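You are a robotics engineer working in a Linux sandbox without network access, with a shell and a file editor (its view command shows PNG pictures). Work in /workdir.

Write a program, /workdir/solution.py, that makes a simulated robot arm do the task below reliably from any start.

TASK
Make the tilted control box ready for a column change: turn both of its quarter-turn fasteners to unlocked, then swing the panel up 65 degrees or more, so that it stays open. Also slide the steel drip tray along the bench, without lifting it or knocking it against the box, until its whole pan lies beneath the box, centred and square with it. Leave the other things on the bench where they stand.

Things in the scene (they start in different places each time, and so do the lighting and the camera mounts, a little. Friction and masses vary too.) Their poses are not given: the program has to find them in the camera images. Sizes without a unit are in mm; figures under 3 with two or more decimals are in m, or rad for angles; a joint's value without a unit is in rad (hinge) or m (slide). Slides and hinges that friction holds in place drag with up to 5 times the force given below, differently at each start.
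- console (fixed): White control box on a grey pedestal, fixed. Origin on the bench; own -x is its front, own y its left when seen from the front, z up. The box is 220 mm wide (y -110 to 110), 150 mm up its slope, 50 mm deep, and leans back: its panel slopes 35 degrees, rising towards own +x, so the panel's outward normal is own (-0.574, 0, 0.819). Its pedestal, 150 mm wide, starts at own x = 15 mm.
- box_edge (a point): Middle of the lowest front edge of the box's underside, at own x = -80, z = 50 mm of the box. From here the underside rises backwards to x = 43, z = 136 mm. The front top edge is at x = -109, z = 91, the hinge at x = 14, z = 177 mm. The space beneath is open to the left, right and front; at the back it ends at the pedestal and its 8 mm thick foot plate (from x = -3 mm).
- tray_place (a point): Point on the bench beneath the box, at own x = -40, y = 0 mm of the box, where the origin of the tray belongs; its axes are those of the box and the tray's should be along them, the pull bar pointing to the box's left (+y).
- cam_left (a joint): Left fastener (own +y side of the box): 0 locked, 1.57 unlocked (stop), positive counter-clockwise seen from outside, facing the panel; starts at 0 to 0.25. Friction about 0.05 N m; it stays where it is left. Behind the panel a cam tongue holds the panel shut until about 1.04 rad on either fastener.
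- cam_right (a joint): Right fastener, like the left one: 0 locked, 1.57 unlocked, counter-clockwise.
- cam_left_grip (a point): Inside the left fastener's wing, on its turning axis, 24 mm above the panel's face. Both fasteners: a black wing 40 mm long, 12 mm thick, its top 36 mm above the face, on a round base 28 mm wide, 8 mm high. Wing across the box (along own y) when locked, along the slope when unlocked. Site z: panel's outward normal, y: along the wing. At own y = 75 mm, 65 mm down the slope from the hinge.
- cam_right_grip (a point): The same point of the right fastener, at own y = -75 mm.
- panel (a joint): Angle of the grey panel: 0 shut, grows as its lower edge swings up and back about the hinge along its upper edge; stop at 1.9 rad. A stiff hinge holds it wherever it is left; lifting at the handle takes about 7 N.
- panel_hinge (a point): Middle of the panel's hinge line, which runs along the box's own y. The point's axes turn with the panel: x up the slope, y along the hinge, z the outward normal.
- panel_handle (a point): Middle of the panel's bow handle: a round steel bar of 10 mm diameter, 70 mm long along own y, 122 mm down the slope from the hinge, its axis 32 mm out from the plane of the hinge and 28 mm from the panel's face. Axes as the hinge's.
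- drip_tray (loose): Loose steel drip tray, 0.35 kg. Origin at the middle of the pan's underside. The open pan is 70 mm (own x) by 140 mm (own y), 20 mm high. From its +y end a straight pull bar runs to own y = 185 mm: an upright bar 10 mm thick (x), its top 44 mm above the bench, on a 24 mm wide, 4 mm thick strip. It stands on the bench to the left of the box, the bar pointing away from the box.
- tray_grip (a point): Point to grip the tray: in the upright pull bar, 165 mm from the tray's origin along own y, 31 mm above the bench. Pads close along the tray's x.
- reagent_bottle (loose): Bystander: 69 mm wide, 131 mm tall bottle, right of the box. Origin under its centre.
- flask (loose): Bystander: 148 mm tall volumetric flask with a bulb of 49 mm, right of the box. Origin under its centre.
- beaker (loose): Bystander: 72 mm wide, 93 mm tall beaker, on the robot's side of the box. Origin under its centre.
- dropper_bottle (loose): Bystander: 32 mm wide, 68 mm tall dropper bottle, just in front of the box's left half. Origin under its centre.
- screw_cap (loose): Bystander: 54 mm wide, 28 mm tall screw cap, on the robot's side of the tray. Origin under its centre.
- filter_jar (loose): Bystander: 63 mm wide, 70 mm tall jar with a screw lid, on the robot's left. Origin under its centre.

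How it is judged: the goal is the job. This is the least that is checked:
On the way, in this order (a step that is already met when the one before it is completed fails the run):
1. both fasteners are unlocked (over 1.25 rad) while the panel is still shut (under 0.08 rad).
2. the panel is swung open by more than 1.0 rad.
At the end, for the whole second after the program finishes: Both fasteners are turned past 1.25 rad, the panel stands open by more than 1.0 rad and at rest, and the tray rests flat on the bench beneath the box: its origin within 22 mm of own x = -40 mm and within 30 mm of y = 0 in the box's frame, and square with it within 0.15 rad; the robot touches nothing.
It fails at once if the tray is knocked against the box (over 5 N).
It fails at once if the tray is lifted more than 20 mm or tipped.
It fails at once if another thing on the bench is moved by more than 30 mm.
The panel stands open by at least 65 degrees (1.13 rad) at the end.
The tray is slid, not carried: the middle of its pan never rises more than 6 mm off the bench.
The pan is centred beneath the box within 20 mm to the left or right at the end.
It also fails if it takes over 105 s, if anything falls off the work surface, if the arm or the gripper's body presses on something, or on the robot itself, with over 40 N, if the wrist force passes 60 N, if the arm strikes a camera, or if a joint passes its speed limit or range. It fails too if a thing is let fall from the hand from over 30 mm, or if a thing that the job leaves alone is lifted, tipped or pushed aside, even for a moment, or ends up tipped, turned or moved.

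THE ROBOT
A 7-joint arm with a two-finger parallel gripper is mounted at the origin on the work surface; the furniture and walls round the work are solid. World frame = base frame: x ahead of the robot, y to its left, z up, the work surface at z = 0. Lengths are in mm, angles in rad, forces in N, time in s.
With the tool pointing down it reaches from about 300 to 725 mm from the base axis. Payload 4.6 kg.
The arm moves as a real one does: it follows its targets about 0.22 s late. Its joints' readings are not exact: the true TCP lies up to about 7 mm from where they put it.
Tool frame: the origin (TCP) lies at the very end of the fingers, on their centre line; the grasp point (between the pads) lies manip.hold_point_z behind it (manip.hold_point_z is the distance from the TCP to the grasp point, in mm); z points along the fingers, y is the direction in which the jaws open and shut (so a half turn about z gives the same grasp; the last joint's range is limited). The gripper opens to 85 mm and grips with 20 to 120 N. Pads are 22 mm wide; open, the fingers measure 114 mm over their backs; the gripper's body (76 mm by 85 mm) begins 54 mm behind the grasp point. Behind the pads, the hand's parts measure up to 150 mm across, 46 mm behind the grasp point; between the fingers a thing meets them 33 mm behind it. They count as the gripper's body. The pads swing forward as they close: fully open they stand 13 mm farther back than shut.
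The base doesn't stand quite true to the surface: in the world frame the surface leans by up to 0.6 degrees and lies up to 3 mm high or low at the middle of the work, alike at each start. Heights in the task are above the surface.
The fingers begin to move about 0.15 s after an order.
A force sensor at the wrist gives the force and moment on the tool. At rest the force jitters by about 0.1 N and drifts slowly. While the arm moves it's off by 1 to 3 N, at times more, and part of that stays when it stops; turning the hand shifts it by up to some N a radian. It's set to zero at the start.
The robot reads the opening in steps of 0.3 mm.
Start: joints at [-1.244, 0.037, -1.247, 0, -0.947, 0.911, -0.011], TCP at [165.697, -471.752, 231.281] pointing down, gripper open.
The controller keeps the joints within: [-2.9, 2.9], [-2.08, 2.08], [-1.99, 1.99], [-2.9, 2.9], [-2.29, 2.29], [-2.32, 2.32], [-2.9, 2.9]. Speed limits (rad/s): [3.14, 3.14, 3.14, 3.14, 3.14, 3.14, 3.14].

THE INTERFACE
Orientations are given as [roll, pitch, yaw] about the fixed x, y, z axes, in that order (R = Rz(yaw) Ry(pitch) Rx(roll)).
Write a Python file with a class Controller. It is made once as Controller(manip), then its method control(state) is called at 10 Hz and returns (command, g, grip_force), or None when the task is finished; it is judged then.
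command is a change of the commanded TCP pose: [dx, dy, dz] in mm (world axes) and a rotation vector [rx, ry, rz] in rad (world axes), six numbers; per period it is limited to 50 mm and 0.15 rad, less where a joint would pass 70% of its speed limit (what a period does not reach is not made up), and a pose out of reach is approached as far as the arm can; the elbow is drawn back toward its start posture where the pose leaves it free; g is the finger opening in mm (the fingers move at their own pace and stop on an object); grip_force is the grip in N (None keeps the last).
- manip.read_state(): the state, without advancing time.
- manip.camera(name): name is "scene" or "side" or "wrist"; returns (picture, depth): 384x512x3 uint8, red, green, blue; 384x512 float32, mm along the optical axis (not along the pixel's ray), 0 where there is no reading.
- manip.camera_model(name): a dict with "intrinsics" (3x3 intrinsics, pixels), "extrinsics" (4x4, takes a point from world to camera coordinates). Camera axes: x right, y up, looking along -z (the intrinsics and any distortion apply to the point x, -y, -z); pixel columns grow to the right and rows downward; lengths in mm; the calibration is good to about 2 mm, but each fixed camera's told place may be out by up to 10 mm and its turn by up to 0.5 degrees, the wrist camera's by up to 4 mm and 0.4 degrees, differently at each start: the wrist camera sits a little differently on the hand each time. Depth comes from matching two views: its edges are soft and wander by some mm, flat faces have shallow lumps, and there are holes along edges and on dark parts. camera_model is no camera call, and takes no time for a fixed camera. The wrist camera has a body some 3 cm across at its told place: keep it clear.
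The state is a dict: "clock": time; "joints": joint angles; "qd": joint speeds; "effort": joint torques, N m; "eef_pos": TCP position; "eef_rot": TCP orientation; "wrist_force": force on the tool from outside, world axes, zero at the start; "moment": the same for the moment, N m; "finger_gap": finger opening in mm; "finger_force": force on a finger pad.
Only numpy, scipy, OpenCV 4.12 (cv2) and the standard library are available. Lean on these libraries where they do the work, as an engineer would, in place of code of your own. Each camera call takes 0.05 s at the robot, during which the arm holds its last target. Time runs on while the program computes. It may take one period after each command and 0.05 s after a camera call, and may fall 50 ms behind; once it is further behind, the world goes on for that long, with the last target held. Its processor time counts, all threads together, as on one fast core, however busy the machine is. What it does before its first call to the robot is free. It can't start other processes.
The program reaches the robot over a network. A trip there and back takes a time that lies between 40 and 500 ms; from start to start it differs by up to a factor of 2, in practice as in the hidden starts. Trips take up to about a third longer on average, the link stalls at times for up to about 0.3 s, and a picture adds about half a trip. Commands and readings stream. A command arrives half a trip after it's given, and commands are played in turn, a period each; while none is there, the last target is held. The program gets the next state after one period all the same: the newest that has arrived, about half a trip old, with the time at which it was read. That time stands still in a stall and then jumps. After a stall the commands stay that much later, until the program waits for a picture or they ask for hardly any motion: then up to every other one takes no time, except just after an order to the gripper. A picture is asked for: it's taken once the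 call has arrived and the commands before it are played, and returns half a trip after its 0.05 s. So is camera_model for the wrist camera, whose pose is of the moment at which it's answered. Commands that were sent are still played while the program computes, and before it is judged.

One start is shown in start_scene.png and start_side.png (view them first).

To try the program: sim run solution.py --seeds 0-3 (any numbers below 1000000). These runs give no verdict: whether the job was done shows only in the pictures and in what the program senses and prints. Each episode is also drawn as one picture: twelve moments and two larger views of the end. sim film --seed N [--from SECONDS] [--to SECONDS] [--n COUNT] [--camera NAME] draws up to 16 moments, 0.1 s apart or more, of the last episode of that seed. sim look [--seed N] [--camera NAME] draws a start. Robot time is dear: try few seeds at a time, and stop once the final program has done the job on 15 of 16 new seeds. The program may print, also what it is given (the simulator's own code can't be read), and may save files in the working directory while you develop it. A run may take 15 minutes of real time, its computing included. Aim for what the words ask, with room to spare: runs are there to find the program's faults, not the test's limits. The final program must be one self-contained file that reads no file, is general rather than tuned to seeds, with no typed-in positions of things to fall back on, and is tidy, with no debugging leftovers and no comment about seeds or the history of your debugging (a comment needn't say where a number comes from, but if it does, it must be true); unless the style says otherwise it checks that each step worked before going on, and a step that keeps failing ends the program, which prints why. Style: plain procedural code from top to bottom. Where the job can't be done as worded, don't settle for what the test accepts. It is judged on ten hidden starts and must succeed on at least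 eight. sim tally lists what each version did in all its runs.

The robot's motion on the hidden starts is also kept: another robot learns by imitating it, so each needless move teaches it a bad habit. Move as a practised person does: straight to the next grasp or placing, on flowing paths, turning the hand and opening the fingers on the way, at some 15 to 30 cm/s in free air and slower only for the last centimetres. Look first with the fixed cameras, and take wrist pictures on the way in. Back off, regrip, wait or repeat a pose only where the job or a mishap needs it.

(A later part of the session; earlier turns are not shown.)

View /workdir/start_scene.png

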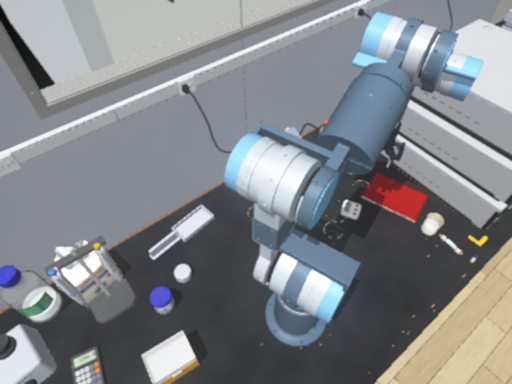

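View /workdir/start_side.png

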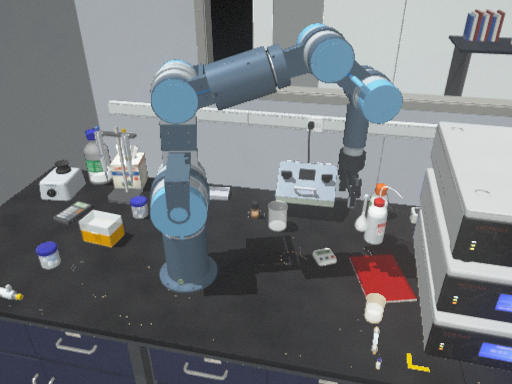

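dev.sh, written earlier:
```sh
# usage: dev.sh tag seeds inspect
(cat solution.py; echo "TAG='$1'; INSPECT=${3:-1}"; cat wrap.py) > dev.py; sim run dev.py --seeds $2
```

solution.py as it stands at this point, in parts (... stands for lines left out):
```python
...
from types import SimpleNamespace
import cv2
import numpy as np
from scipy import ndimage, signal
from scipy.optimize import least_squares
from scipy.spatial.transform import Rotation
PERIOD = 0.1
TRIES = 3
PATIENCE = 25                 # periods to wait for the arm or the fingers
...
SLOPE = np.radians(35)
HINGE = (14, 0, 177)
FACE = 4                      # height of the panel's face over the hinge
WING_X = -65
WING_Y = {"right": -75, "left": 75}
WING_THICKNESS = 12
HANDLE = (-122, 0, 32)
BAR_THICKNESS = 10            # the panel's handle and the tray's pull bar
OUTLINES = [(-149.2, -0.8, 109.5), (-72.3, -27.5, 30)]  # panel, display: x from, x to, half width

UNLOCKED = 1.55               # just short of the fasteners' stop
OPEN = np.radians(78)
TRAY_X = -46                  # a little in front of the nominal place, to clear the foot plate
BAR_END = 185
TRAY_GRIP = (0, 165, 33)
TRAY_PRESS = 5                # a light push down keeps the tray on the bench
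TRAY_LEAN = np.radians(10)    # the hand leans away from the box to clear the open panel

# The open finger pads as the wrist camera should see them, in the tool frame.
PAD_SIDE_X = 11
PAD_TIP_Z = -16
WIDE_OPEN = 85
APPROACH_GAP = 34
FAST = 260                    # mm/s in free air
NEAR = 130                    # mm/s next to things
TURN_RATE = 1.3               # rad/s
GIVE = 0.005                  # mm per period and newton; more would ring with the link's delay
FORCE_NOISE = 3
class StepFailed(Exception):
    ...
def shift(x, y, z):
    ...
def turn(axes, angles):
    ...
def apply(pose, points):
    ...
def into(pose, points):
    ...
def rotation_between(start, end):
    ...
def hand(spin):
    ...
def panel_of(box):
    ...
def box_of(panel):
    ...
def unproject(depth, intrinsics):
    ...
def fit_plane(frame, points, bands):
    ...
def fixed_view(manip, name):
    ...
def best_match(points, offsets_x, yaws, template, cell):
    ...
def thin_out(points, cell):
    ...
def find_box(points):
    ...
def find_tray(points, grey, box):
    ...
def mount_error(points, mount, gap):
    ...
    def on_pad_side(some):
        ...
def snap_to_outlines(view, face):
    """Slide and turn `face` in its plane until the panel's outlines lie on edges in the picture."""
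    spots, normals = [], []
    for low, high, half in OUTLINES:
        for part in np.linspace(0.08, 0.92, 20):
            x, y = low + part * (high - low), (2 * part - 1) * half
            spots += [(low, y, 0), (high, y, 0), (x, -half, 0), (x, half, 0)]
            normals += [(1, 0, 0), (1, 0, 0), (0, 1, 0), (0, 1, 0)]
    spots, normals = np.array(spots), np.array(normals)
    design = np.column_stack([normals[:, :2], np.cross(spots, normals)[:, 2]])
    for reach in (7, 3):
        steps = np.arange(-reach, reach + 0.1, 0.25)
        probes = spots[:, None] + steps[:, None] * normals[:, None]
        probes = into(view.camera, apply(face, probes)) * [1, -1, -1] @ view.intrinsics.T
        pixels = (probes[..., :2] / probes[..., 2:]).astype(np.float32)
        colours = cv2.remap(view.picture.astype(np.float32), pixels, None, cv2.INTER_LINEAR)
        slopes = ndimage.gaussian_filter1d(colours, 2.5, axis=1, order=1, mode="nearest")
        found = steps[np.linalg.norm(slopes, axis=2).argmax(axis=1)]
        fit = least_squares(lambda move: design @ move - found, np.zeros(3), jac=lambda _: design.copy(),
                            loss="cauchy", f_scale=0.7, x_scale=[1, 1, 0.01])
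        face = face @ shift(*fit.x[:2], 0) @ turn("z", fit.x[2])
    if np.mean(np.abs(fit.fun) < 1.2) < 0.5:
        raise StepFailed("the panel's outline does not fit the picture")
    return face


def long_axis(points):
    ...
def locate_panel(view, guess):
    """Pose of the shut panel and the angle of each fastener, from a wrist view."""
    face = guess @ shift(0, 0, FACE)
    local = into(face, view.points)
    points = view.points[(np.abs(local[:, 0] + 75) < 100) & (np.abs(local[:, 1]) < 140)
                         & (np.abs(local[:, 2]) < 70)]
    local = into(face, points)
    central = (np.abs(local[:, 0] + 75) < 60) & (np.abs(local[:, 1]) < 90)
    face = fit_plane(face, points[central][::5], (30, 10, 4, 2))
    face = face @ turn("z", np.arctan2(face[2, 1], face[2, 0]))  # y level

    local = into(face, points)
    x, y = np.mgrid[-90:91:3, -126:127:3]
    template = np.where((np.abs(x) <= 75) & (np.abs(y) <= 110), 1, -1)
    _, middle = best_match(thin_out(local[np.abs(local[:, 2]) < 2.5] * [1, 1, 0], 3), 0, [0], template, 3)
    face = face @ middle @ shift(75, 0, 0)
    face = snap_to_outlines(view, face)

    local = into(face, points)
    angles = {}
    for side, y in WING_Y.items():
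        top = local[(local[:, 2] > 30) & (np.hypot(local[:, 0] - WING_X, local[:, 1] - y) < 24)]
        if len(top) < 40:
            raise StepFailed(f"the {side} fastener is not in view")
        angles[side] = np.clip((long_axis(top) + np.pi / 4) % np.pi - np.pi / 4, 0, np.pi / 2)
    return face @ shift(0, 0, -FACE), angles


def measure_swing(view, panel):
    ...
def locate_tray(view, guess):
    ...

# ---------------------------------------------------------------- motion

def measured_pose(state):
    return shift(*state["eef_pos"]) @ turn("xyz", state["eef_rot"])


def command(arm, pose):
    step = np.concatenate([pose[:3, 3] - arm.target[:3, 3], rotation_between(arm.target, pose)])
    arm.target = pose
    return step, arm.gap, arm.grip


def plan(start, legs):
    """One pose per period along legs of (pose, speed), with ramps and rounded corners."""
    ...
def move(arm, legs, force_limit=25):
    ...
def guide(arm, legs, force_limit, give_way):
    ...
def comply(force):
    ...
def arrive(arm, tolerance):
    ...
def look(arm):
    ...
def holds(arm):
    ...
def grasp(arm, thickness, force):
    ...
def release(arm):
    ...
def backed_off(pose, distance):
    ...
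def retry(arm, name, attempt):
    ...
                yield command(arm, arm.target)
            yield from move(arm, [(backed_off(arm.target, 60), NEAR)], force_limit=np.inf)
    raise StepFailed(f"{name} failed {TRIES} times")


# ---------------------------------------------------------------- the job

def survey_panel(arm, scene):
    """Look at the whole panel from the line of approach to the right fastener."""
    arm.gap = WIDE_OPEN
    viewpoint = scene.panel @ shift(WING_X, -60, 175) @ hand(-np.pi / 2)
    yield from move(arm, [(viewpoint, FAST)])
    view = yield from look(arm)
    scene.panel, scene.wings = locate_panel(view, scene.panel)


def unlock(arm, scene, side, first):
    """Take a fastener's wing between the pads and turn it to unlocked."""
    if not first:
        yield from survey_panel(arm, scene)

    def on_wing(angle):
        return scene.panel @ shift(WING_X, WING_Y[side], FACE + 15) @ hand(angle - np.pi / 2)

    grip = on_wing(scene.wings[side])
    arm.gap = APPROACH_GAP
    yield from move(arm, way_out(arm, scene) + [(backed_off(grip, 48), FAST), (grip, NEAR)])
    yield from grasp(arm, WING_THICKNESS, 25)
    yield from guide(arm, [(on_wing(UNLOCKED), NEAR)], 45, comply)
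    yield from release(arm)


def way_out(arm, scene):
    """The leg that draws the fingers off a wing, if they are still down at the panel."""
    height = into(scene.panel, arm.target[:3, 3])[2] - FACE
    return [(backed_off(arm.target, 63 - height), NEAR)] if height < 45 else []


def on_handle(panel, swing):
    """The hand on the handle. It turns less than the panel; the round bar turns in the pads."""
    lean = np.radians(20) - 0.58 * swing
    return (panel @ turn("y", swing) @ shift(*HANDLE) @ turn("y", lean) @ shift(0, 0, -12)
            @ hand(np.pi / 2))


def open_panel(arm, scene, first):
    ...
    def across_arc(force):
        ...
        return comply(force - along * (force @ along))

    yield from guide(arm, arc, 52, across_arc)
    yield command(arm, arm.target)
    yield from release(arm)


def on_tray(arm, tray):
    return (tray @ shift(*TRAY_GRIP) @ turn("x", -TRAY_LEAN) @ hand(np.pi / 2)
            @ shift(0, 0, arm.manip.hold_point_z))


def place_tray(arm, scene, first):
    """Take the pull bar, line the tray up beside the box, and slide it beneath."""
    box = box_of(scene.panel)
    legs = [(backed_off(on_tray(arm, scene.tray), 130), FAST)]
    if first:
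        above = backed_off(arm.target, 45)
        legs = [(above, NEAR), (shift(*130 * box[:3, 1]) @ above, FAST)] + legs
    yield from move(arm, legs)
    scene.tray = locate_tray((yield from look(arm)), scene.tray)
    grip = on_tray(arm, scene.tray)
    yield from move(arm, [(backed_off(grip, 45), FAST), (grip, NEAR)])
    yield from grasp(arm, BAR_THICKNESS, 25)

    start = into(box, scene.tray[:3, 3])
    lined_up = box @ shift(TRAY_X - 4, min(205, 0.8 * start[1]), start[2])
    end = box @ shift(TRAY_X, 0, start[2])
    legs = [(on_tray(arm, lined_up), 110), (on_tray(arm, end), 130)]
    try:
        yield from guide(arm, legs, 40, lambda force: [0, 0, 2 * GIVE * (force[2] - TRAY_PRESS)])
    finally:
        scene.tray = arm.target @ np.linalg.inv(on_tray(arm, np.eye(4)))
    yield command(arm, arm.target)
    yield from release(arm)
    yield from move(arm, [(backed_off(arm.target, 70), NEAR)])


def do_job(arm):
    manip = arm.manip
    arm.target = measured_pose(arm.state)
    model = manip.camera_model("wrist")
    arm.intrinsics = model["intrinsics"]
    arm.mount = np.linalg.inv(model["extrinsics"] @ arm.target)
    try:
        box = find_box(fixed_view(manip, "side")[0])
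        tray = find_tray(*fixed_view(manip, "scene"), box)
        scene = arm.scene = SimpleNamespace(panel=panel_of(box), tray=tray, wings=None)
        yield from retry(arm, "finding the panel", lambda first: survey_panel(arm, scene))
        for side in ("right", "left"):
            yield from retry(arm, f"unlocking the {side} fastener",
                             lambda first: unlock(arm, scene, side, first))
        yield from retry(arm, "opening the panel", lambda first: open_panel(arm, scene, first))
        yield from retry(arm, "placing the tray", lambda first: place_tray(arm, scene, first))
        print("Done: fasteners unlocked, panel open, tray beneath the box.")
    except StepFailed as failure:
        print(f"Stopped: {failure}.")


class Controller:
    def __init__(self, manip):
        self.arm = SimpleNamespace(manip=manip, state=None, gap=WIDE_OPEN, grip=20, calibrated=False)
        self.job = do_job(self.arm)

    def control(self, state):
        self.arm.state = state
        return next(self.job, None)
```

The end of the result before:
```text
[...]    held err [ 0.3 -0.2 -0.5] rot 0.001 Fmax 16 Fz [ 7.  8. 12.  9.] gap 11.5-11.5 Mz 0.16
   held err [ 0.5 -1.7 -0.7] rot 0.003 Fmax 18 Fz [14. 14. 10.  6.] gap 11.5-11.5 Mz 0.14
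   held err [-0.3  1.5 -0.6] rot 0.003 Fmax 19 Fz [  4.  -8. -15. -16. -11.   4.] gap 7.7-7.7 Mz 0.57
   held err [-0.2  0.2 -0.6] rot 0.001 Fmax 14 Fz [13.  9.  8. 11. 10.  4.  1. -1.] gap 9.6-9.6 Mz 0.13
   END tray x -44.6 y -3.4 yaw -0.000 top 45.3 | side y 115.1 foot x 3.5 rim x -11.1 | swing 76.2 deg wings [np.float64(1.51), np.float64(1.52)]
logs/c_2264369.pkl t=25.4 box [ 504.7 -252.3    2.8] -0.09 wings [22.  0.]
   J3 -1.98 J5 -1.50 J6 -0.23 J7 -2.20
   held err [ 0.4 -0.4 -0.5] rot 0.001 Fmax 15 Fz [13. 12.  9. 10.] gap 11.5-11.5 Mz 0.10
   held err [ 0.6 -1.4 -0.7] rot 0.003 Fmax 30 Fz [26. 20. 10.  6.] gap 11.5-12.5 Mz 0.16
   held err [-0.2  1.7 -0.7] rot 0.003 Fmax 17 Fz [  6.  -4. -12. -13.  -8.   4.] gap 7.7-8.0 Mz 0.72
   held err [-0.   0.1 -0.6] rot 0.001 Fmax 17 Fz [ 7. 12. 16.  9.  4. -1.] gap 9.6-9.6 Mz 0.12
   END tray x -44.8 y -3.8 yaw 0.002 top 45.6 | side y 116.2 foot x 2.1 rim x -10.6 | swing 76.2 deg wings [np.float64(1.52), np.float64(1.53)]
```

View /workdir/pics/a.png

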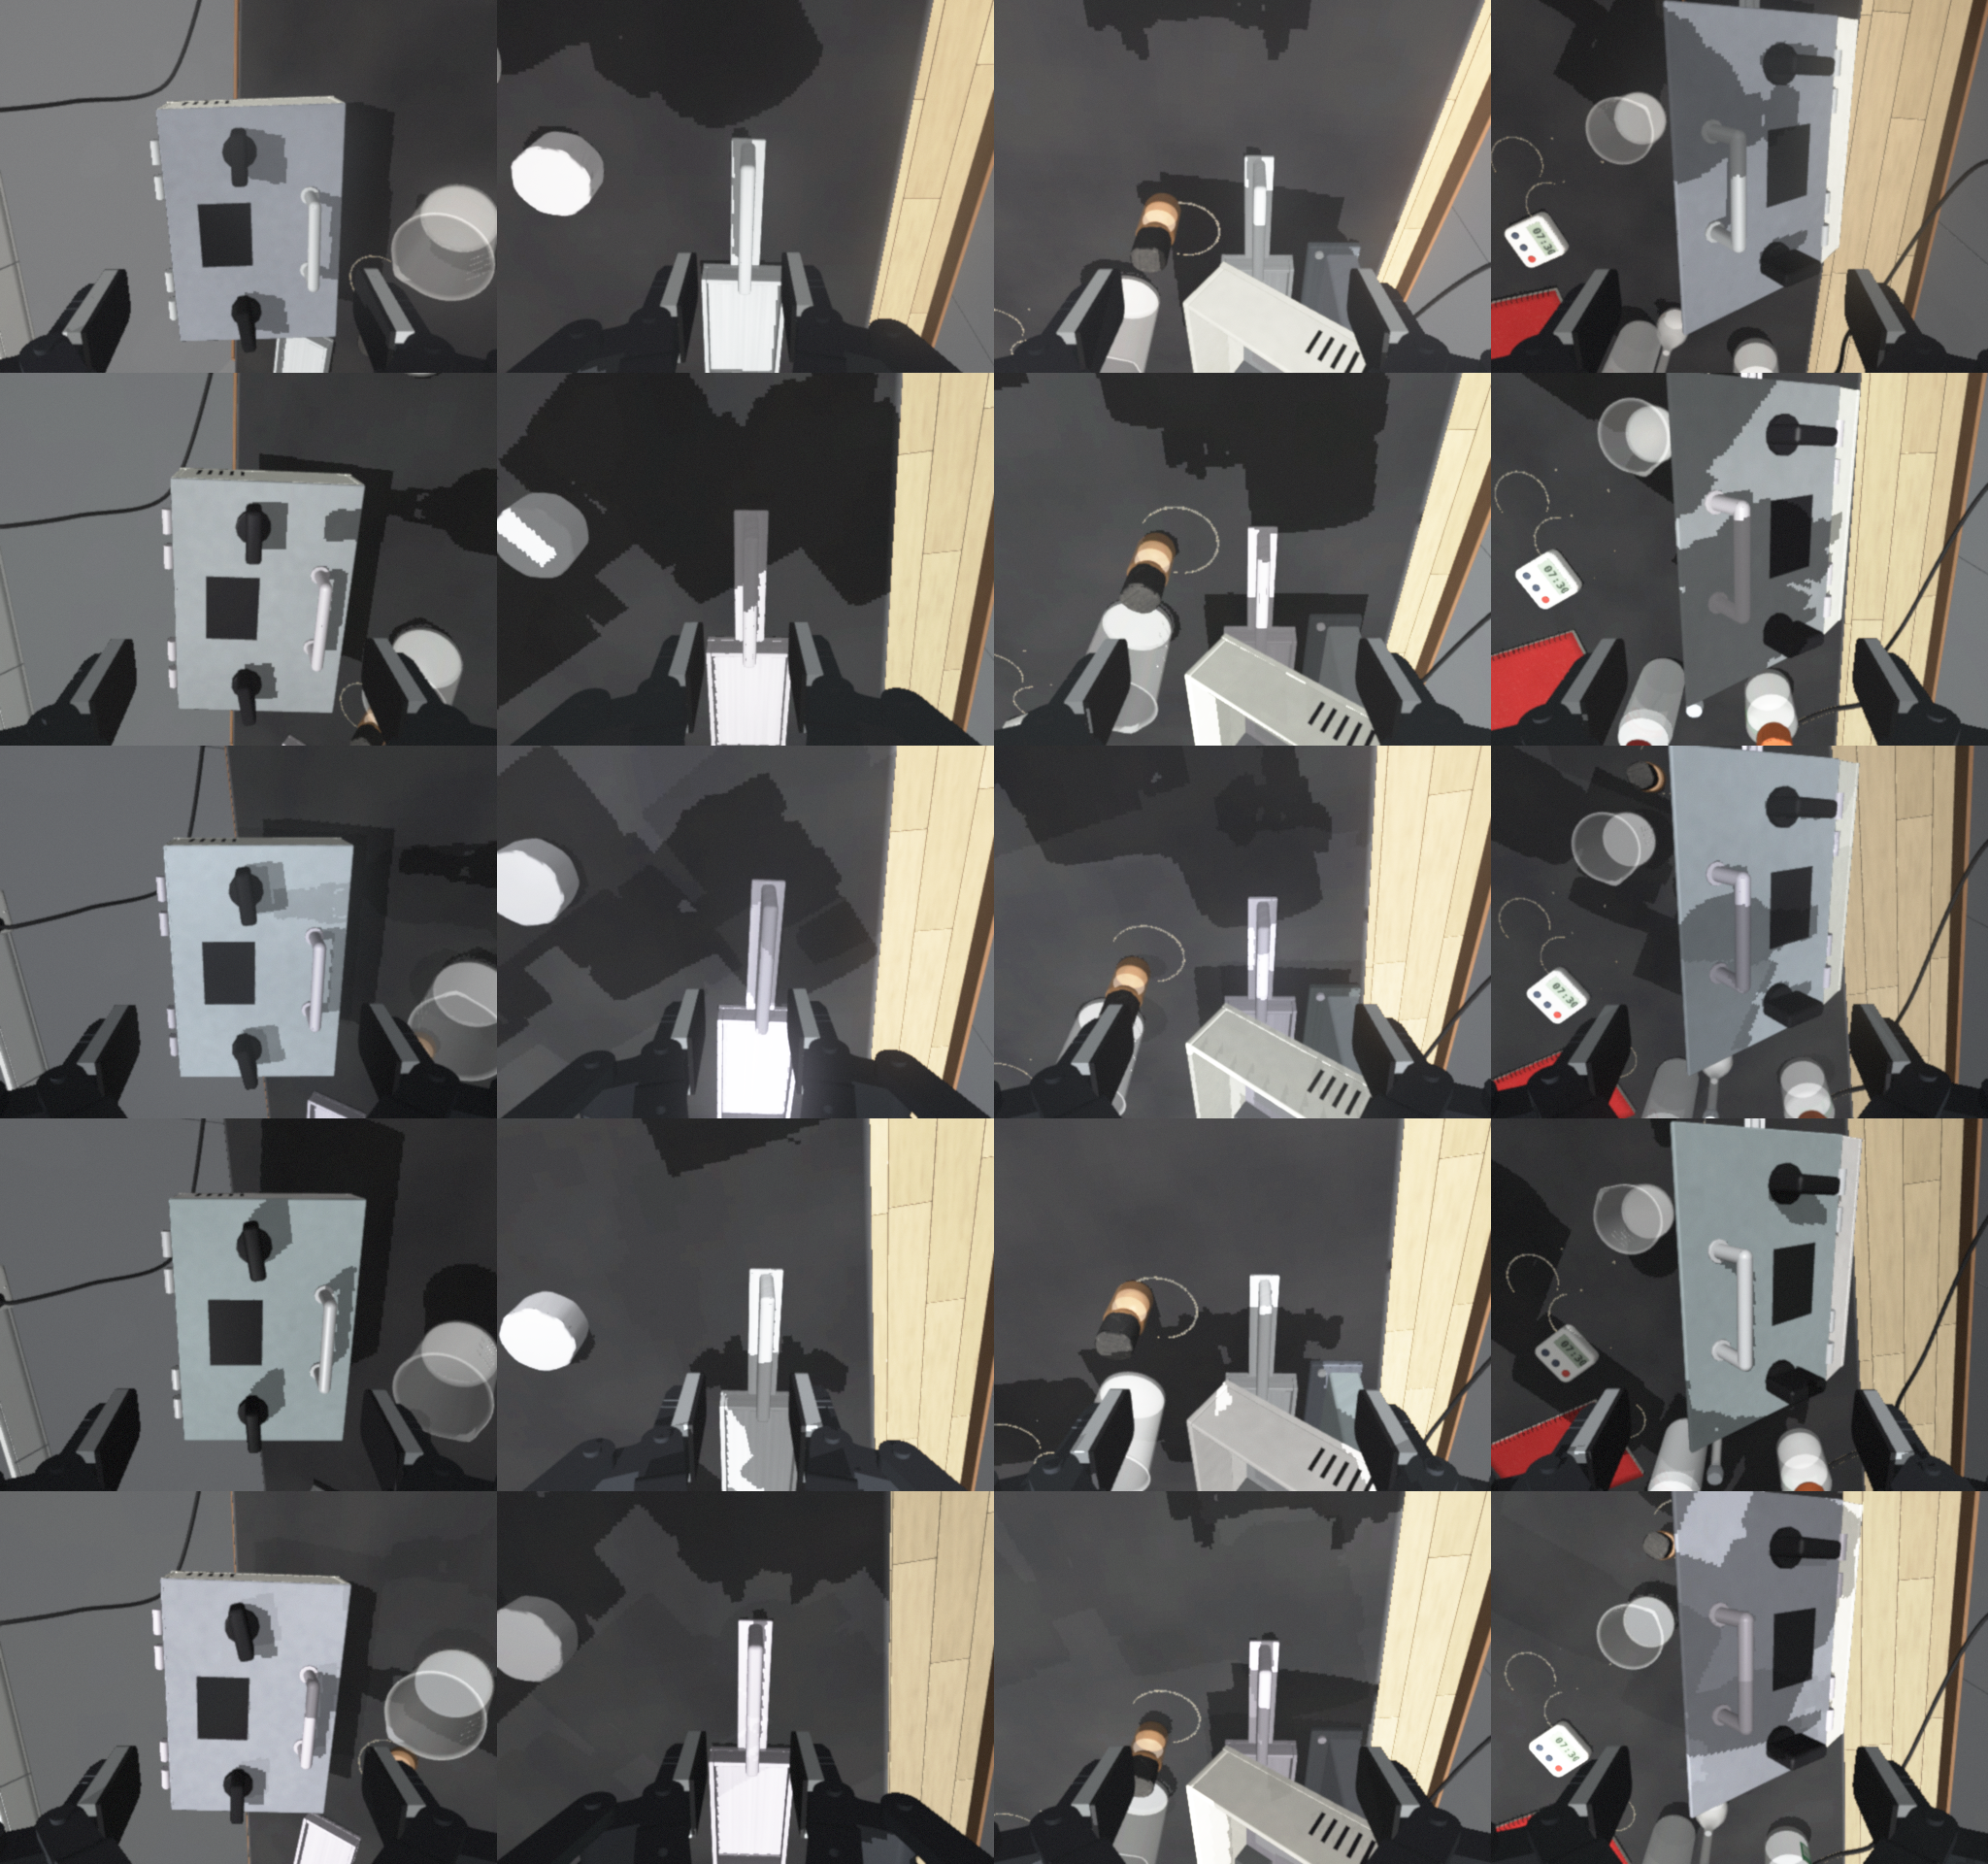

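```bash
cd /workdir; python3 - <<'E'
s=open('solution.py').read()
def rep(a,b):
    global s
    assert a in s,a
    s=s.replace(a,b)
rep("TRAY_X = -46 ","TRAY_X = -43 ")
rep("shift(TRAY_X - 4,","shift(TRAY_X - 6,")
rep('''def survey_panel(arm, scene):''','''def survey_bench(manip):
    """Rough poses of the panel and the tray, from the fixed cameras."""
    for count in range(TRIES):
        try:
            box = find_box(fixed_view(manip, "side")[0])
            tray = find_tray(*fixed_view(manip, "scene"), box)
            return SimpleNamespace(panel=panel_of(box), tray=tray, wings=None)
        except StepFailed as failure:
            print(f"surveying the bench, try {count + 1}: {failure}")
    raise StepFailed(f"surveying the bench failed {TRIES} times")


def survey_panel(arm, scene):''')
rep(s[s.index("def do_job(arm):"):s.index("        yield from retry(arm, \"finding")],'''def do_job(arm):
    model = arm.manip.camera_model("wrist")
    arm.target = measured_pose(arm.state)
    arm.intrinsics = model["intrinsics"]
    arm.mount = np.linalg.inv(model["extrinsics"] @ arm.target)
    try:
        scene = survey_bench(arm.manip)
''')
rep('''        self.arm = SimpleNamespace(manip=manip, state=None, gap=WIDE_OPEN, grip=20, calibrated=False)
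''','''        self.arm = SimpleNamespace(
            manip=manip, state=None,
            target=None, gap=WIDE_OPEN, grip=20,            # what is commanded
            thickness=None, tare=None,                      # of the present grasp
            intrinsics=None, mount=None, calibrated=False)  # of the wrist camera
''')
w=s[s.index("def way_out("):s.index("def on_handle(")]
rep(w,""); rep("def unlock(arm",w+"def unlock(arm")
rep('''def on_tray(arm, tray):
''','''def on_tray(arm, tray):
    """The hand on the pull bar, its camera on the side away from the box."""
''')
rep('''def command(arm, pose):
''','''def command(arm, pose):
    """The robot command that takes the target to `pose`."""
''')
rep('''    if first:
        above = backed_off(arm.target, 45)
''','''    if first:  # up off the handle and over the open panel
        above = backed_off(arm.target, 45)
''')
rep('''        fit = least_squares(lambda move: design @ move - found, np.zeros(3), jac=lambda _: design.copy(),
                            loss="cauchy", f_scale=0.7, x_scale=[1, 1, 0.01])''','''        fit = least_squares(lambda change: design @ change - found, np.zeros(3),
                            loss="cauchy", f_scale=0.7, x_scale=[1, 1, 0.01])''')
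rep('''    _, middle = best_match(thin_out(local[np.abs(local[:, 2]) < 2.5] * [1, 1, 0], 3), 0, [0], template, 3)
''','''    flat = thin_out(local[np.abs(local[:, 2]) < 2.5] * [1, 1, 0], 3)
    _, middle = best_match(flat, 0, [0], template, 3)
''')
rep("  # y level","  # the hinge line is level")
open('solution.py','w').write(s)
E
cat >> wrap.py <<'E'
_sb=survey_bench
def survey_bench(m):
    sc=_sb(m); CUR[0].scene=sc; return sc
CUR=[None]
_dj=do_job
def do_job(arm):
    CUR[0]=arm; yield from _dj(arm)
if TAG=='f':
    _guide=guide; N=[0]
    def guide(arm,*a):
        N[0]+=1
        for i,c in enumerate(_guide(arm,*a)):
            yield c
            if (N[0],i) in((2,7),(4,9),(6,20)): raise StepFailed('injected')
E
bash dev.sh f 6; python3 insp.py f; cat solution.py
```

```text
seed 6: ran (46.94 s, 0.05 s of it while the program computed)
  peaks (forces smoothed over 0.04 s; joint_speed as a share of its limit): {'wrist_N': 33.94, 'joint_speed': 0.48}
  printed:
    unlocking the left fastener, try 1: injected
    opening the panel, try 1: injected
    placing the tray, try 1: injected
    Done: fasteners unlocked, panel open, tray beneath the box.
    job time 40.6417
    log f_2284030
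seed 6 drawn, picture: /workdir/pics/film_17_6.png
1 run
logs/f_2284030.pkl t=40.6 box [ 498.1 -303.4    2.3] -0.06 wings [150.9  83.7]
   J3 -1.98 J5 -1.40 J6 -0.04 J7 -2.35
   held err [ 0.4  0.5 -0.5] rot 0.002 Fmax 23 Fz [18. 13.  6.  5.] gap 11.5-11.5 Mz 0.16
   held err [ 0.5 -1.7 -0.7] rot 0.003 Fmax 20 Fz [15. 17.  8. -2. -1. -2. -0.  0.] gap 11.5-84.9 Mz 0.28
   held err [ 0.4 -1.2 -0.3] rot 0.002 Fmax 38 Fz [30. 25.  7.] gap 11.5-13.9 Mz 0.28
   held err [-0.5  1.7 -0.6] rot 0.003 Fmax 23 Fz [  1.  -7. -14.  -0.   0.   1.] gap 8.0-33.9 Mz 0.30
   held err [-0.4  1.4 -0.7] rot 0.003 Fmax 21 Fz [  1. -14. -15.  -1.] gap 7.7-7.7 Mz 0.44
   held err [-0.1  0.1 -0.6] rot 0.001 Fmax 17 Fz [16.  8.  5.  6.  6.  1.  0.  1.  1.] gap 9.6-33.9 Mz 0.15
   held err [-0.3  0.3 -0.6] rot 0.001 Fmax 12 Fz [12. 11.  7.  8.] gap 9.6-9.6 Mz 0.17
   END tray x -43.1 y -0.4 yaw -0.003 top 45.6 | side y 115.4 foot x 3.5 rim x -7.1 | swing 75.6 deg wings [np.float64(1.49), np.float64(1.51)]
"""Unlock and open the control box's panel, then slide the drip tray beneath the box.

Lengths are in mm, angles in rad, forces in N. A pose is a 4x4 matrix. The job is the
generator `do_job`, which yields one robot command per period.
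"""
from types import SimpleNamespace

import cv2
import numpy as np
from scipy import ndimage, signal
from scipy.optimize import least_squares
from scipy.spatial.transform import Rotation

PERIOD = 0.1
TRIES = 3
PATIENCE = 25                 # periods to wait for the arm or the fingers

# The panel's frame: origin on the hinge, x up the slope, y to the left, z outward.
SLOPE = np.radians(35)
HINGE = (14, 0, 177)
FACE = 4                      # height of the panel's face over the hinge
WING_X = -65
WING_Y = {"right": -75, "left": 75}
WING_THICKNESS = 12
HANDLE = (-122, 0, 32)
BAR_THICKNESS = 10            # the panel's handle and the tray's pull bar
OUTLINES = [(-149.2, -0.8, 109.5), (-72.3, -27.5, 30)]  # panel, display: x from, x to, half width

UNLOCKED = 1.55               # just short of the fasteners' stop
OPEN = np.radians(78)
TRAY_X = -43                  # a little in front of the nominal place, to clear the foot plate
BAR_END = 185
TRAY_GRIP = (0, 165, 33)
TRAY_PRESS = 5                # a light push down keeps the tray on the bench
TRAY_LEAN = np.radians(10)    # the hand leans away from the box to clear the open panel

# The open finger pads as the wrist camera should see them, in the tool frame.
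PAD_SIDE_X = 11
PAD_TIP_Z = -16

WIDE_OPEN = 85
APPROACH_GAP = 34
FAST = 260                    # mm/s in free air
NEAR = 130                    # mm/s next to things
TURN_RATE = 1.3               # rad/s
GIVE = 0.005                  # mm per period and newton; more would ring with the link's delay
FORCE_NOISE = 3


class StepFailed(Exception):
    """A step did not have the effect that it should have."""


# ---------------------------------------------------------------- geometry

def shift(x, y, z):
    pose = np.eye(4)
    pose[:3, 3] = x, y, z
    return pose


def turn(axes, angles):
    pose = np.eye(4)
    pose[:3, :3] = Rotation.from_euler(axes, angles).as_matrix()
    return pose


def apply(pose, points):
    return points @ pose[:3, :3].T + pose[:3, 3]


def into(pose, points):
    return (points - pose[:3, 3]) @ pose[:3, :3]


def rotation_between(start, end):
    return Rotation.from_matrix(end[:3, :3] @ start[:3, :3].T).as_rotvec()


def hand(spin):
    """The tool pointing along a frame's -z, its camera side turned `spin` from the frame's x."""
    return turn("xz", [np.pi, spin])


def panel_of(box):
    return box @ shift(*HINGE) @ turn("y", -SLOPE)


def box_of(panel):
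    """The level frame of the box that carries this panel."""
    middle = (-75, 0, 0)
    yaw = turn("z", np.arctan2(-panel[0, 1], panel[1, 1]))
    return shift(*apply(panel, middle) - apply(yaw @ panel_of(np.eye(4)), middle)) @ yaw


# ---------------------------------------------------------------- perception

def unproject(depth, intrinsics):
    """The pixels that have a depth, as points in the camera's frame."""
    rows, cols = np.nonzero(depth > 0)
    z = depth[rows, cols].astype(float)
    x = (cols - intrinsics[0, 2]) / intrinsics[0, 0] * z
    y = (intrinsics[1, 2] - rows) / intrinsics[1, 1] * z
    return np.column_stack([x, y, -z])


def fit_plane(frame, points, bands):
    """Move `frame` so that its xy plane lies on the points, taken from ever thinner bands."""
    for band in bands:
        local = into(frame, points)
        local = local[np.abs(local[:, 2]) < band]
        if len(local) < 200:
            raise StepFailed("a flat surface is not where it was expected")
        design = np.column_stack([local[:, :2], np.ones(len(local))])
        a, b, c = np.linalg.lstsq(design, local[:, 2], rcond=None)[0]
        frame = frame @ shift(0, 0, c) @ turn("xy", [np.arctan(b), -np.arctan(a)])
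    return frame


def fixed_view(manip, name):
    """A fixed camera's points in front of the robot, z over the bench, and their brightness."""
    picture, depth = manip.camera(name)
    model = manip.camera_model(name)
    points = into(model["extrinsics"], unproject(depth, model["intrinsics"]))
    grey = cv2.cvtColor(picture, cv2.COLOR_RGB2GRAY)[depth > 0]
    reach = np.hypot(points[:, 0], points[:, 1])
    keep = (points[:, 0] > 0) & (reach > 200) & (reach < 800)
    points, grey = points[keep], grey[keep]
    bench = fit_plane(np.eye(4), points[::7], (25, 10, 5))
    points[:, 2] = into(bench, points)[:, 2]
    return points, grey


def best_match(points, offsets_x, yaws, template, cell):
    """Search a top view of the points for a template; return its score and level pose."""
    best_score, best_pose = -np.inf, None
    for yaw in yaws:
        xy = into(turn("z", yaw), points)[:, :2]
        xy[:, 0] -= offsets_x
        corner = xy.min(axis=0)
        index = np.rint((xy - corner) / cell).astype(int)
        grid = np.zeros(index.max(axis=0) + 1, np.float32)
        np.add.at(grid, tuple(index.T), 1)
        scores = signal.fftconvolve(grid, template[::-1, ::-1].astype(np.float32), "same")
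        peak = np.unravel_index(scores.argmax(), scores.shape)
        if scores[peak] > best_score:
            best_score = scores[peak]
            best_pose = turn("z", yaw) @ shift(*(corner + cell * np.array(peak)), 0)
    return best_score, best_pose


def thin_out(points, cell):
    keys = np.floor(points / cell) @ [1, 1e3, 1e6]
    return points[np.unique(keys, return_index=True)[1]]


def find_box(points):
    """Rough pose of the box: the points of its sloping panel vote for its origin."""
    points = thin_out(points[(points[:, 2] > 95) & (points[:, 2] < 175)], 6)
    if len(points) < 300:
        raise StepFailed("the box is not in view")
    own_x = HINGE[0] + (points[:, 2] - HINGE[2] - FACE) / np.tan(SLOPE)
    template = np.outer([0.5, 1, 1, 1, 0.5], np.ones(45))
    score, box = best_match(points, own_x, np.arange(-0.6, 0.61, 0.04), template, 5)
    if score < 300:
        raise StepFailed("the box is not in view")
    return box


def find_tray(points, grey, box):
    """Rough pose of the tray: its bright outline on the dark bench, left of the box."""
    local = into(box, points)
    beside = (np.abs(local[:, 0] - TRAY_X) < 200) & (local[:, 1] > 115) & (local[:, 1] < 650)
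    beside &= (local[:, 2] > -15) & (local[:, 2] < 55)
    steel = local[beside & (grey > 1.5 * np.median(grey[beside]) + 10)]
    if len(steel) < 200:
        raise StepFailed("the tray is not in view")
    x, y = np.mgrid[-60:61:5, -210:211:5]
    shape = ((np.abs(x) <= 35) & (np.abs(y) <= 70)) | ((np.abs(x) <= 12) & (y > 0) & (y <= 185))
    template = np.where(shape, 1, -0.5 * ndimage.binary_dilation(shape, iterations=4))
    score, tray = best_match(thin_out(steel * [1, 1, 0], 5), 0, np.arange(-0.6, 0.61, 0.04),
                             template, 5)
    if score < 150:
        raise StepFailed("the tray is not in view")
    return box @ tray


def mount_error(points, mount, gap):
    """How far the open finger pads appear from their known place in the tool frame."""
    points = apply(mount, points[points[:, 2] > -200])
    points = points[(points[:, 2] > -42) & (points[:, 2] < 10)]
    middle = points[points[:, 2] < -22]
    inner = middle[(np.abs(middle[:, 0]) < 5) & (np.abs(np.abs(middle[:, 1]) - gap / 2) < 7)]
    faces = [inner[inner[:, 1] * side > 0, 1] for side in (-1, 1)]
    if min(map(len, faces)) < 30:
        raise StepFailed("the wrist camera does not see the finger pads")
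    y = np.mean([np.median(face) for face in faces])

    def on_pad_side(some):
        return some[np.abs(np.abs(some[:, 1] - y) - gap / 2 - 3.3) < 1.7]

    x = np.median(on_pad_side(middle[middle[:, 0] > 3])[:, 0])
    # Depth is soft at the tips, so they are found where the rays meet the pads' side.
    rays = points - mount[:3, 3]
    z = on_pad_side(mount[:3, 3] + rays * (x - mount[0, 3]) / rays[:, :1])[:, 2]
    tip = -35 + (np.percentile(z[z > -35], 95) + 35) / 0.95
    return np.array([x - PAD_SIDE_X, y, tip - PAD_TIP_Z])


def snap_to_outlines(view, face):
    """Slide and turn `face` in its plane until the panel's outlines lie on edges in the picture."""
    spots, normals = [], []
    for low, high, half in OUTLINES:
        for part in np.linspace(0.08, 0.92, 20):
            x, y = low + part * (high - low), (2 * part - 1) * half
            spots += [(low, y, 0), (high, y, 0), (x, -half, 0), (x, half, 0)]
            normals += [(1, 0, 0), (1, 0, 0), (0, 1, 0), (0, 1, 0)]
    spots, normals = np.array(spots), np.array(normals)
    design = np.column_stack([normals[:, :2], np.cross(spots, normals)[:, 2]])
    for reach in (7, 3):
        steps = np.arange(-reach, reach + 0.1, 0.25)
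        probes = spots[:, None] + steps[:, None] * normals[:, None]
        probes = into(view.camera, apply(face, probes)) * [1, -1, -1] @ view.intrinsics.T
        pixels = (probes[..., :2] / probes[..., 2:]).astype(np.float32)
        colours = cv2.remap(view.picture.astype(np.float32), pixels, None, cv2.INTER_LINEAR)
        slopes = ndimage.gaussian_filter1d(colours, 2.5, axis=1, order=1, mode="nearest")
        found = steps[np.linalg.norm(slopes, axis=2).argmax(axis=1)]
        fit = least_squares(lambda change: design @ change - found, np.zeros(3),
                            loss="cauchy", f_scale=0.7, x_scale=[1, 1, 0.01])
        face = face @ shift(*fit.x[:2], 0) @ turn("z", fit.x[2])
    if np.mean(np.abs(fit.fun) < 1.2) < 0.5:
        raise StepFailed("the panel's outline does not fit the picture")
    return face


def long_axis(points):
    """Direction in which points are drawn out, counter-clockwise from y."""
    spread = np.cov(points[:, :2].T)
    return 0.5 * np.arctan2(-2 * spread[0, 1], spread[1, 1] - spread[0, 0])


def locate_panel(view, guess):
    """Pose of the shut panel and the angle of each fastener, from a wrist view."""
    face = guess @ shift(0, 0, FACE)
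    local = into(face, view.points)
    points = view.points[(np.abs(local[:, 0] + 75) < 100) & (np.abs(local[:, 1]) < 140)
                         & (np.abs(local[:, 2]) < 70)]
    local = into(face, points)
    central = (np.abs(local[:, 0] + 75) < 60) & (np.abs(local[:, 1]) < 90)
    face = fit_plane(face, points[central][::5], (30, 10, 4, 2))
    face = face @ turn("z", np.arctan2(face[2, 1], face[2, 0]))  # the hinge line is level

    local = into(face, points)
    x, y = np.mgrid[-90:91:3, -126:127:3]
    template = np.where((np.abs(x) <= 75) & (np.abs(y) <= 110), 1, -1)
    flat = thin_out(local[np.abs(local[:, 2]) < 2.5] * [1, 1, 0], 3)
    _, middle = best_match(flat, 0, [0], template, 3)
    face = face @ middle @ shift(75, 0, 0)
    face = snap_to_outlines(view, face)

    local = into(face, points)
    angles = {}
    for side, y in WING_Y.items():
        top = local[(local[:, 2] > 30) & (np.hypot(local[:, 0] - WING_X, local[:, 1] - y) < 24)]
        if len(top) < 40:
            raise StepFailed(f"the {side} fastener is not in view")
        angles[side] = np.clip((long_axis(top) + np.pi / 4) % np.pi - np.pi / 4, 0, np.pi / 2)
    return face @ shift(0, 0, -FACE), angles


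def measure_swing(view, panel):
    """The panel's opening angle: the commonest direction of points round its hinge."""
    local = into(panel, view.points)
    radius = np.hypot(local[:, 0], local[:, 2])
    on_face = (np.abs(local[:, 1]) < 100) & (radius > 40) & (radius < 145)
    angles = np.arctan2(local[on_face, 2], -local[on_face, 0]) - FACE / radius[on_face]
    counts, edges = np.histogram(angles, np.arange(-0.105, 1.95, 0.01))
    counts = ndimage.gaussian_filter1d(counts.astype(float), 2)
    if counts.max() < 100:
        raise StepFailed("the panel is not in view")
    return max(0.0, edges[counts.argmax()] + 0.005)


def locate_tray(view, guess):
    """Pose of the tray, from its pull bar in a wrist view."""
    local = into(guess, view.points)
    points = view.points[(np.abs(local[:, 0]) < 70) & (local[:, 1] > 30) & (local[:, 1] < 260)]
    tray = fit_plane(guess, points[::5], (15, 5, 2))
    local = into(tray, points)
    raised = points[(local[:, 2] > 35) & (local[:, 2] < 50)]
    for half_width in (40, 12, 8):
        bar = into(tray, raised)
        bar = bar[np.abs(bar[:, 0]) < half_width]
        if len(bar) < 200:
            raise StepFailed("the tray's pull bar is not in view")
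        tray = tray @ shift(*bar[:, :2].mean(axis=0), 0) @ turn("z", long_axis(bar))
    start, end = np.percentile(into(tray, raised)[:, 1], [0.5, 99.5])
    if not 70 < end - start < 135:
        raise StepFailed("what was seen is not the tray's pull bar")
    return tray @ shift(0, end - BAR_END, 0)


# ---------------------------------------------------------------- motion

def measured_pose(state):
    return shift(*state["eef_pos"]) @ turn("xyz", state["eef_rot"])


def command(arm, pose):
    """The robot command that takes the target to `pose`."""
    step = np.concatenate([pose[:3, 3] - arm.target[:3, 3], rotation_between(arm.target, pose)])
    arm.target = pose
    return step, arm.gap, arm.grip


def plan(start, legs):
    """One pose per period along legs of (pose, speed), with ramps and rounded corners."""
    poses = [start] + [pose for pose, _ in legs]
    times = [0.0]
    for before, (pose, speed) in zip(poses, legs):
        times.append(times[-1] + max(np.linalg.norm(pose[:3, 3] - before[:3, 3]) / speed,
                                     np.linalg.norm(rotation_between(before, pose)) / TURN_RATE,
                                     1e-3))
    knots = np.array([[*pose[:3, 3], *Rotation.from_matrix(pose[:3, :3]).as_quat()]
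                      for pose in poses])
    for before, knot in zip(knots, knots[1:]):
        knot[3:] *= np.sign(knot[3:] @ before[3:])
    count = int(np.ceil(times[-1] / PERIOD))
    clock = np.arange(-2, count + 4) * times[-1] / count
    samples = np.column_stack([np.convolve(np.interp(clock, times, column), np.ones(4) / 4, "valid")
                               for column in knots.T])
    path = np.tile(np.eye(4), (len(samples), 1, 1))
    path[:, :3, 3] = samples[:, :3]
    path[:, :3, :3] = Rotation.from_quat(samples[:, 3:]).as_matrix()
    return path


def move(arm, legs, force_limit=25):
    """Follow the legs in free air, and stop if the hand meets more than the given force."""
    tare = arm.state["wrist_force"]
    for pose in plan(arm.target, legs):
        if np.linalg.norm(arm.state["wrist_force"] - tare) > force_limit:
            raise StepFailed("the hand ran into something")
        yield command(arm, pose)


def guide(arm, legs, force_limit, give_way):
    """Follow the legs with a thing in the fingers, yielding to the forces that it meets.

    `give_way(force)` is how far the path shifts in one period under that wrist force.
    """
    offset = np.zeros(3)
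    for pose in plan(arm.target, legs):
        force = arm.state["wrist_force"] - arm.tare
        if np.linalg.norm(force) > force_limit:
            raise StepFailed("the hand met too much resistance")
        if not holds(arm):
            raise StepFailed("the fingers lost their hold")
        offset += give_way(force)
        yield command(arm, shift(*offset) @ pose)


def comply(force):
    """A small step along the part of a force that stands out from the sensor's noise."""
    return GIVE * force * (1 - FORCE_NOISE / max(np.linalg.norm(force), FORCE_NOISE))


def arrive(arm, tolerance):
    """Hold the target until the arm has caught up with it."""
    for _ in range(PATIENCE):
        if np.linalg.norm(arm.state["eef_pos"] - arm.target[:3, 3]) < tolerance:
            return
        yield command(arm, arm.target)
    arm.target = measured_pose(arm.state)
    raise StepFailed("the arm did not reach its target")


def look(arm):
    """Take a wrist picture as the arm comes to rest."""
    yield from arrive(arm, 5)
    picture, depth = arm.manip.camera("wrist")
    state = arm.manip.read_state()
    points = unproject(depth, arm.intrinsics)
    if not arm.calibrated:
        arm.mount = shift(*-mount_error(points, arm.mount, state["finger_gap"])) @ arm.mount
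        arm.calibrated = True
    camera = measured_pose(state) @ arm.mount
    return SimpleNamespace(picture=picture, points=apply(camera, points), camera=camera,
                           intrinsics=arm.intrinsics)


def holds(arm):
    """Whether the fingers stand at the grasped thing's thickness; the pads sink in a little."""
    return -4 < arm.state["finger_gap"] - arm.thickness < 2


def grasp(arm, thickness, force):
    """Close the fingers gently, so that they meet the thing just as the arm comes to rest."""
    arm.thickness, arm.grip, arm.tare = thickness, force, arm.state["wrist_force"]
    for clearance in (13, 8, 4):
        arm.gap = thickness + clearance
        yield command(arm, arm.target)
    arm.gap = 0
    for _ in range(PATIENCE):
        yield command(arm, arm.target)
        if holds(arm) and arm.state["finger_force"] > 10:
            return
    raise StepFailed(f"the fingers stopped at {arm.state['finger_gap']:.0f} mm, not {thickness} mm")


def release(arm):
    """Open the fingers, and check that they held the thing to the end of its path."""
    arm.gap = APPROACH_GAP
    for _ in range(PATIENCE):
        yield command(arm, arm.target)
        if not holds(arm):
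            break
    else:
        raise StepFailed("the fingers did not open")
    pose = measured_pose(arm.state)
    if (arm.state["finger_gap"] < arm.thickness
            or np.linalg.norm(pose[:3, 3] - arm.target[:3, 3]) > 12
            or np.linalg.norm(rotation_between(pose, arm.target)) > 0.15):
        raise StepFailed("the fingers lost their hold")


def backed_off(pose, distance):
    return pose @ shift(0, 0, -distance)


def retry(arm, name, attempt):
    """Run `attempt(first)` until it works, letting go and backing off after each failure."""
    for count in range(TRIES):
        try:
            return (yield from attempt(count == 0))
        except StepFailed as failure:
            print(f"{name}, try {count + 1}: {failure}")
            arm.gap = max(arm.gap, APPROACH_GAP)
            for _ in range(3):
                yield command(arm, arm.target)
            yield from move(arm, [(backed_off(arm.target, 60), NEAR)], force_limit=np.inf)
    raise StepFailed(f"{name} failed {TRIES} times")


# ---------------------------------------------------------------- the job

def survey_bench(manip):
    """Rough poses of the panel and the tray, from the fixed cameras."""
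    for count in range(TRIES):
        try:
            box = find_box(fixed_view(manip, "side")[0])
            tray = find_tray(*fixed_view(manip, "scene"), box)
            return SimpleNamespace(panel=panel_of(box), tray=tray, wings=None)
        except StepFailed as failure:
            print(f"surveying the bench, try {count + 1}: {failure}")
    raise StepFailed(f"surveying the bench failed {TRIES} times")


def survey_panel(arm, scene):
    """Look at the whole panel from the line of approach to the right fastener."""
    arm.gap = WIDE_OPEN
    viewpoint = scene.panel @ shift(WING_X, -60, 175) @ hand(-np.pi / 2)
    yield from move(arm, [(viewpoint, FAST)])
    view = yield from look(arm)
    scene.panel, scene.wings = locate_panel(view, scene.panel)


def way_out(arm, scene):
    """The leg that draws the fingers off a wing, if they are still down at the panel."""
    height = into(scene.panel, arm.target[:3, 3])[2] - FACE
    return [(backed_off(arm.target, 63 - height), NEAR)] if height < 45 else []


def unlock(arm, scene, side, first):
    """Take a fastener's wing between the pads and turn it to unlocked."""
    if not first:
        yield from survey_panel(arm, scene)

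    def on_wing(angle):
        return scene.panel @ shift(WING_X, WING_Y[side], FACE + 15) @ hand(angle - np.pi / 2)

    grip = on_wing(scene.wings[side])
    arm.gap = APPROACH_GAP
    yield from move(arm, way_out(arm, scene) + [(backed_off(grip, 48), FAST), (grip, NEAR)])
    yield from grasp(arm, WING_THICKNESS, 25)
    yield from guide(arm, [(on_wing(UNLOCKED), NEAR)], 45, comply)
    yield from release(arm)


def on_handle(panel, swing):
    """The hand on the handle. It turns less than the panel; the round bar turns in the pads."""
    lean = np.radians(20) - 0.58 * swing
    return (panel @ turn("y", swing) @ shift(*HANDLE) @ turn("y", lean) @ shift(0, 0, -12)
            @ hand(np.pi / 2))


def open_panel(arm, scene, first):
    """Take the handle and carry it round the hinge."""
    swing = 0.0
    if not first:
        swing = measure_swing((yield from look(arm)), scene.panel)
    grip = on_handle(scene.panel, swing)
    arm.gap = 28
    yield from move(arm, way_out(arm, scene) + [(backed_off(grip, 45), FAST), (grip, NEAR)])
    yield from grasp(arm, BAR_THICKNESS, 60)
    arc = [(on_handle(scene.panel, angle), 90) for angle in np.linspace(swing, OPEN, 20)[1:]]

    def across_arc(force):
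        radius = arm.state["eef_pos"] - scene.panel[:3, 3]
        along = np.cross(scene.panel[:3, 1], radius) / np.linalg.norm(radius)
        return comply(force - along * (force @ along))

    yield from guide(arm, arc, 52, across_arc)
    yield command(arm, arm.target)
    yield from release(arm)


def on_tray(arm, tray):
    """The hand on the pull bar, its camera on the side away from the box."""
    return (tray @ shift(*TRAY_GRIP) @ turn("x", -TRAY_LEAN) @ hand(np.pi / 2)
            @ shift(0, 0, arm.manip.hold_point_z))


def place_tray(arm, scene, first):
    """Take the pull bar, line the tray up beside the box, and slide it beneath."""
    box = box_of(scene.panel)
    legs = [(backed_off(on_tray(arm, scene.tray), 130), FAST)]
    if first:  # up off the handle and over the open panel
        above = backed_off(arm.target, 45)
        legs = [(above, NEAR), (shift(*130 * box[:3, 1]) @ above, FAST)] + legs
    yield from move(arm, legs)
    scene.tray = locate_tray((yield from look(arm)), scene.tray)
    grip = on_tray(arm, scene.tray)
    yield from move(arm, [(backed_off(grip, 45), FAST), (grip, NEAR)])
    yield from grasp(arm, BAR_THICKNESS, 25)

    start = into(box, scene.tray[:3, 3])
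    lined_up = box @ shift(TRAY_X - 6, min(205, 0.8 * start[1]), start[2])
    end = box @ shift(TRAY_X, 0, start[2])
    legs = [(on_tray(arm, lined_up), 110), (on_tray(arm, end), 130)]
    try:
        yield from guide(arm, legs, 40, lambda force: [0, 0, 2 * GIVE * (force[2] - TRAY_PRESS)])
    finally:
        scene.tray = arm.target @ np.linalg.inv(on_tray(arm, np.eye(4)))
    yield command(arm, arm.target)
    yield from release(arm)
    yield from move(arm, [(backed_off(arm.target, 70), NEAR)])


def do_job(arm):
    model = arm.manip.camera_model("wrist")
    arm.target = measured_pose(arm.state)
    arm.intrinsics = model["intrinsics"]
    arm.mount = np.linalg.inv(model["extrinsics"] @ arm.target)
    try:
        scene = survey_bench(arm.manip)
        yield from retry(arm, "finding the panel", lambda first: survey_panel(arm, scene))
        for side in ("right", "left"):
            yield from retry(arm, f"unlocking the {side} fastener",
                             lambda first: unlock(arm, scene, side, first))
        yield from retry(arm, "opening the panel", lambda first: open_panel(arm, scene, first))
        yield from retry(arm, "placing the tray", lambda first: place_tray(arm, scene, first))
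        print("Done: fasteners unlocked, panel open, tray beneath the box.")
    except StepFailed as failure:
        print(f"Stopped: {failure}.")


class Controller:
    def __init__(self, manip):
        self.arm = SimpleNamespace(
            manip=manip, state=None,
            target=None, gap=WIDE_OPEN, grip=20,            # what is commanded
            thickness=None, tare=None,                      # of the present grasp
            intrinsics=None, mount=None, calibrated=False)  # of the wrist camera
        self.job = do_job(self.arm)

    def control(self, state):
        self.arm.state = state
        return next(self.job, None)
```

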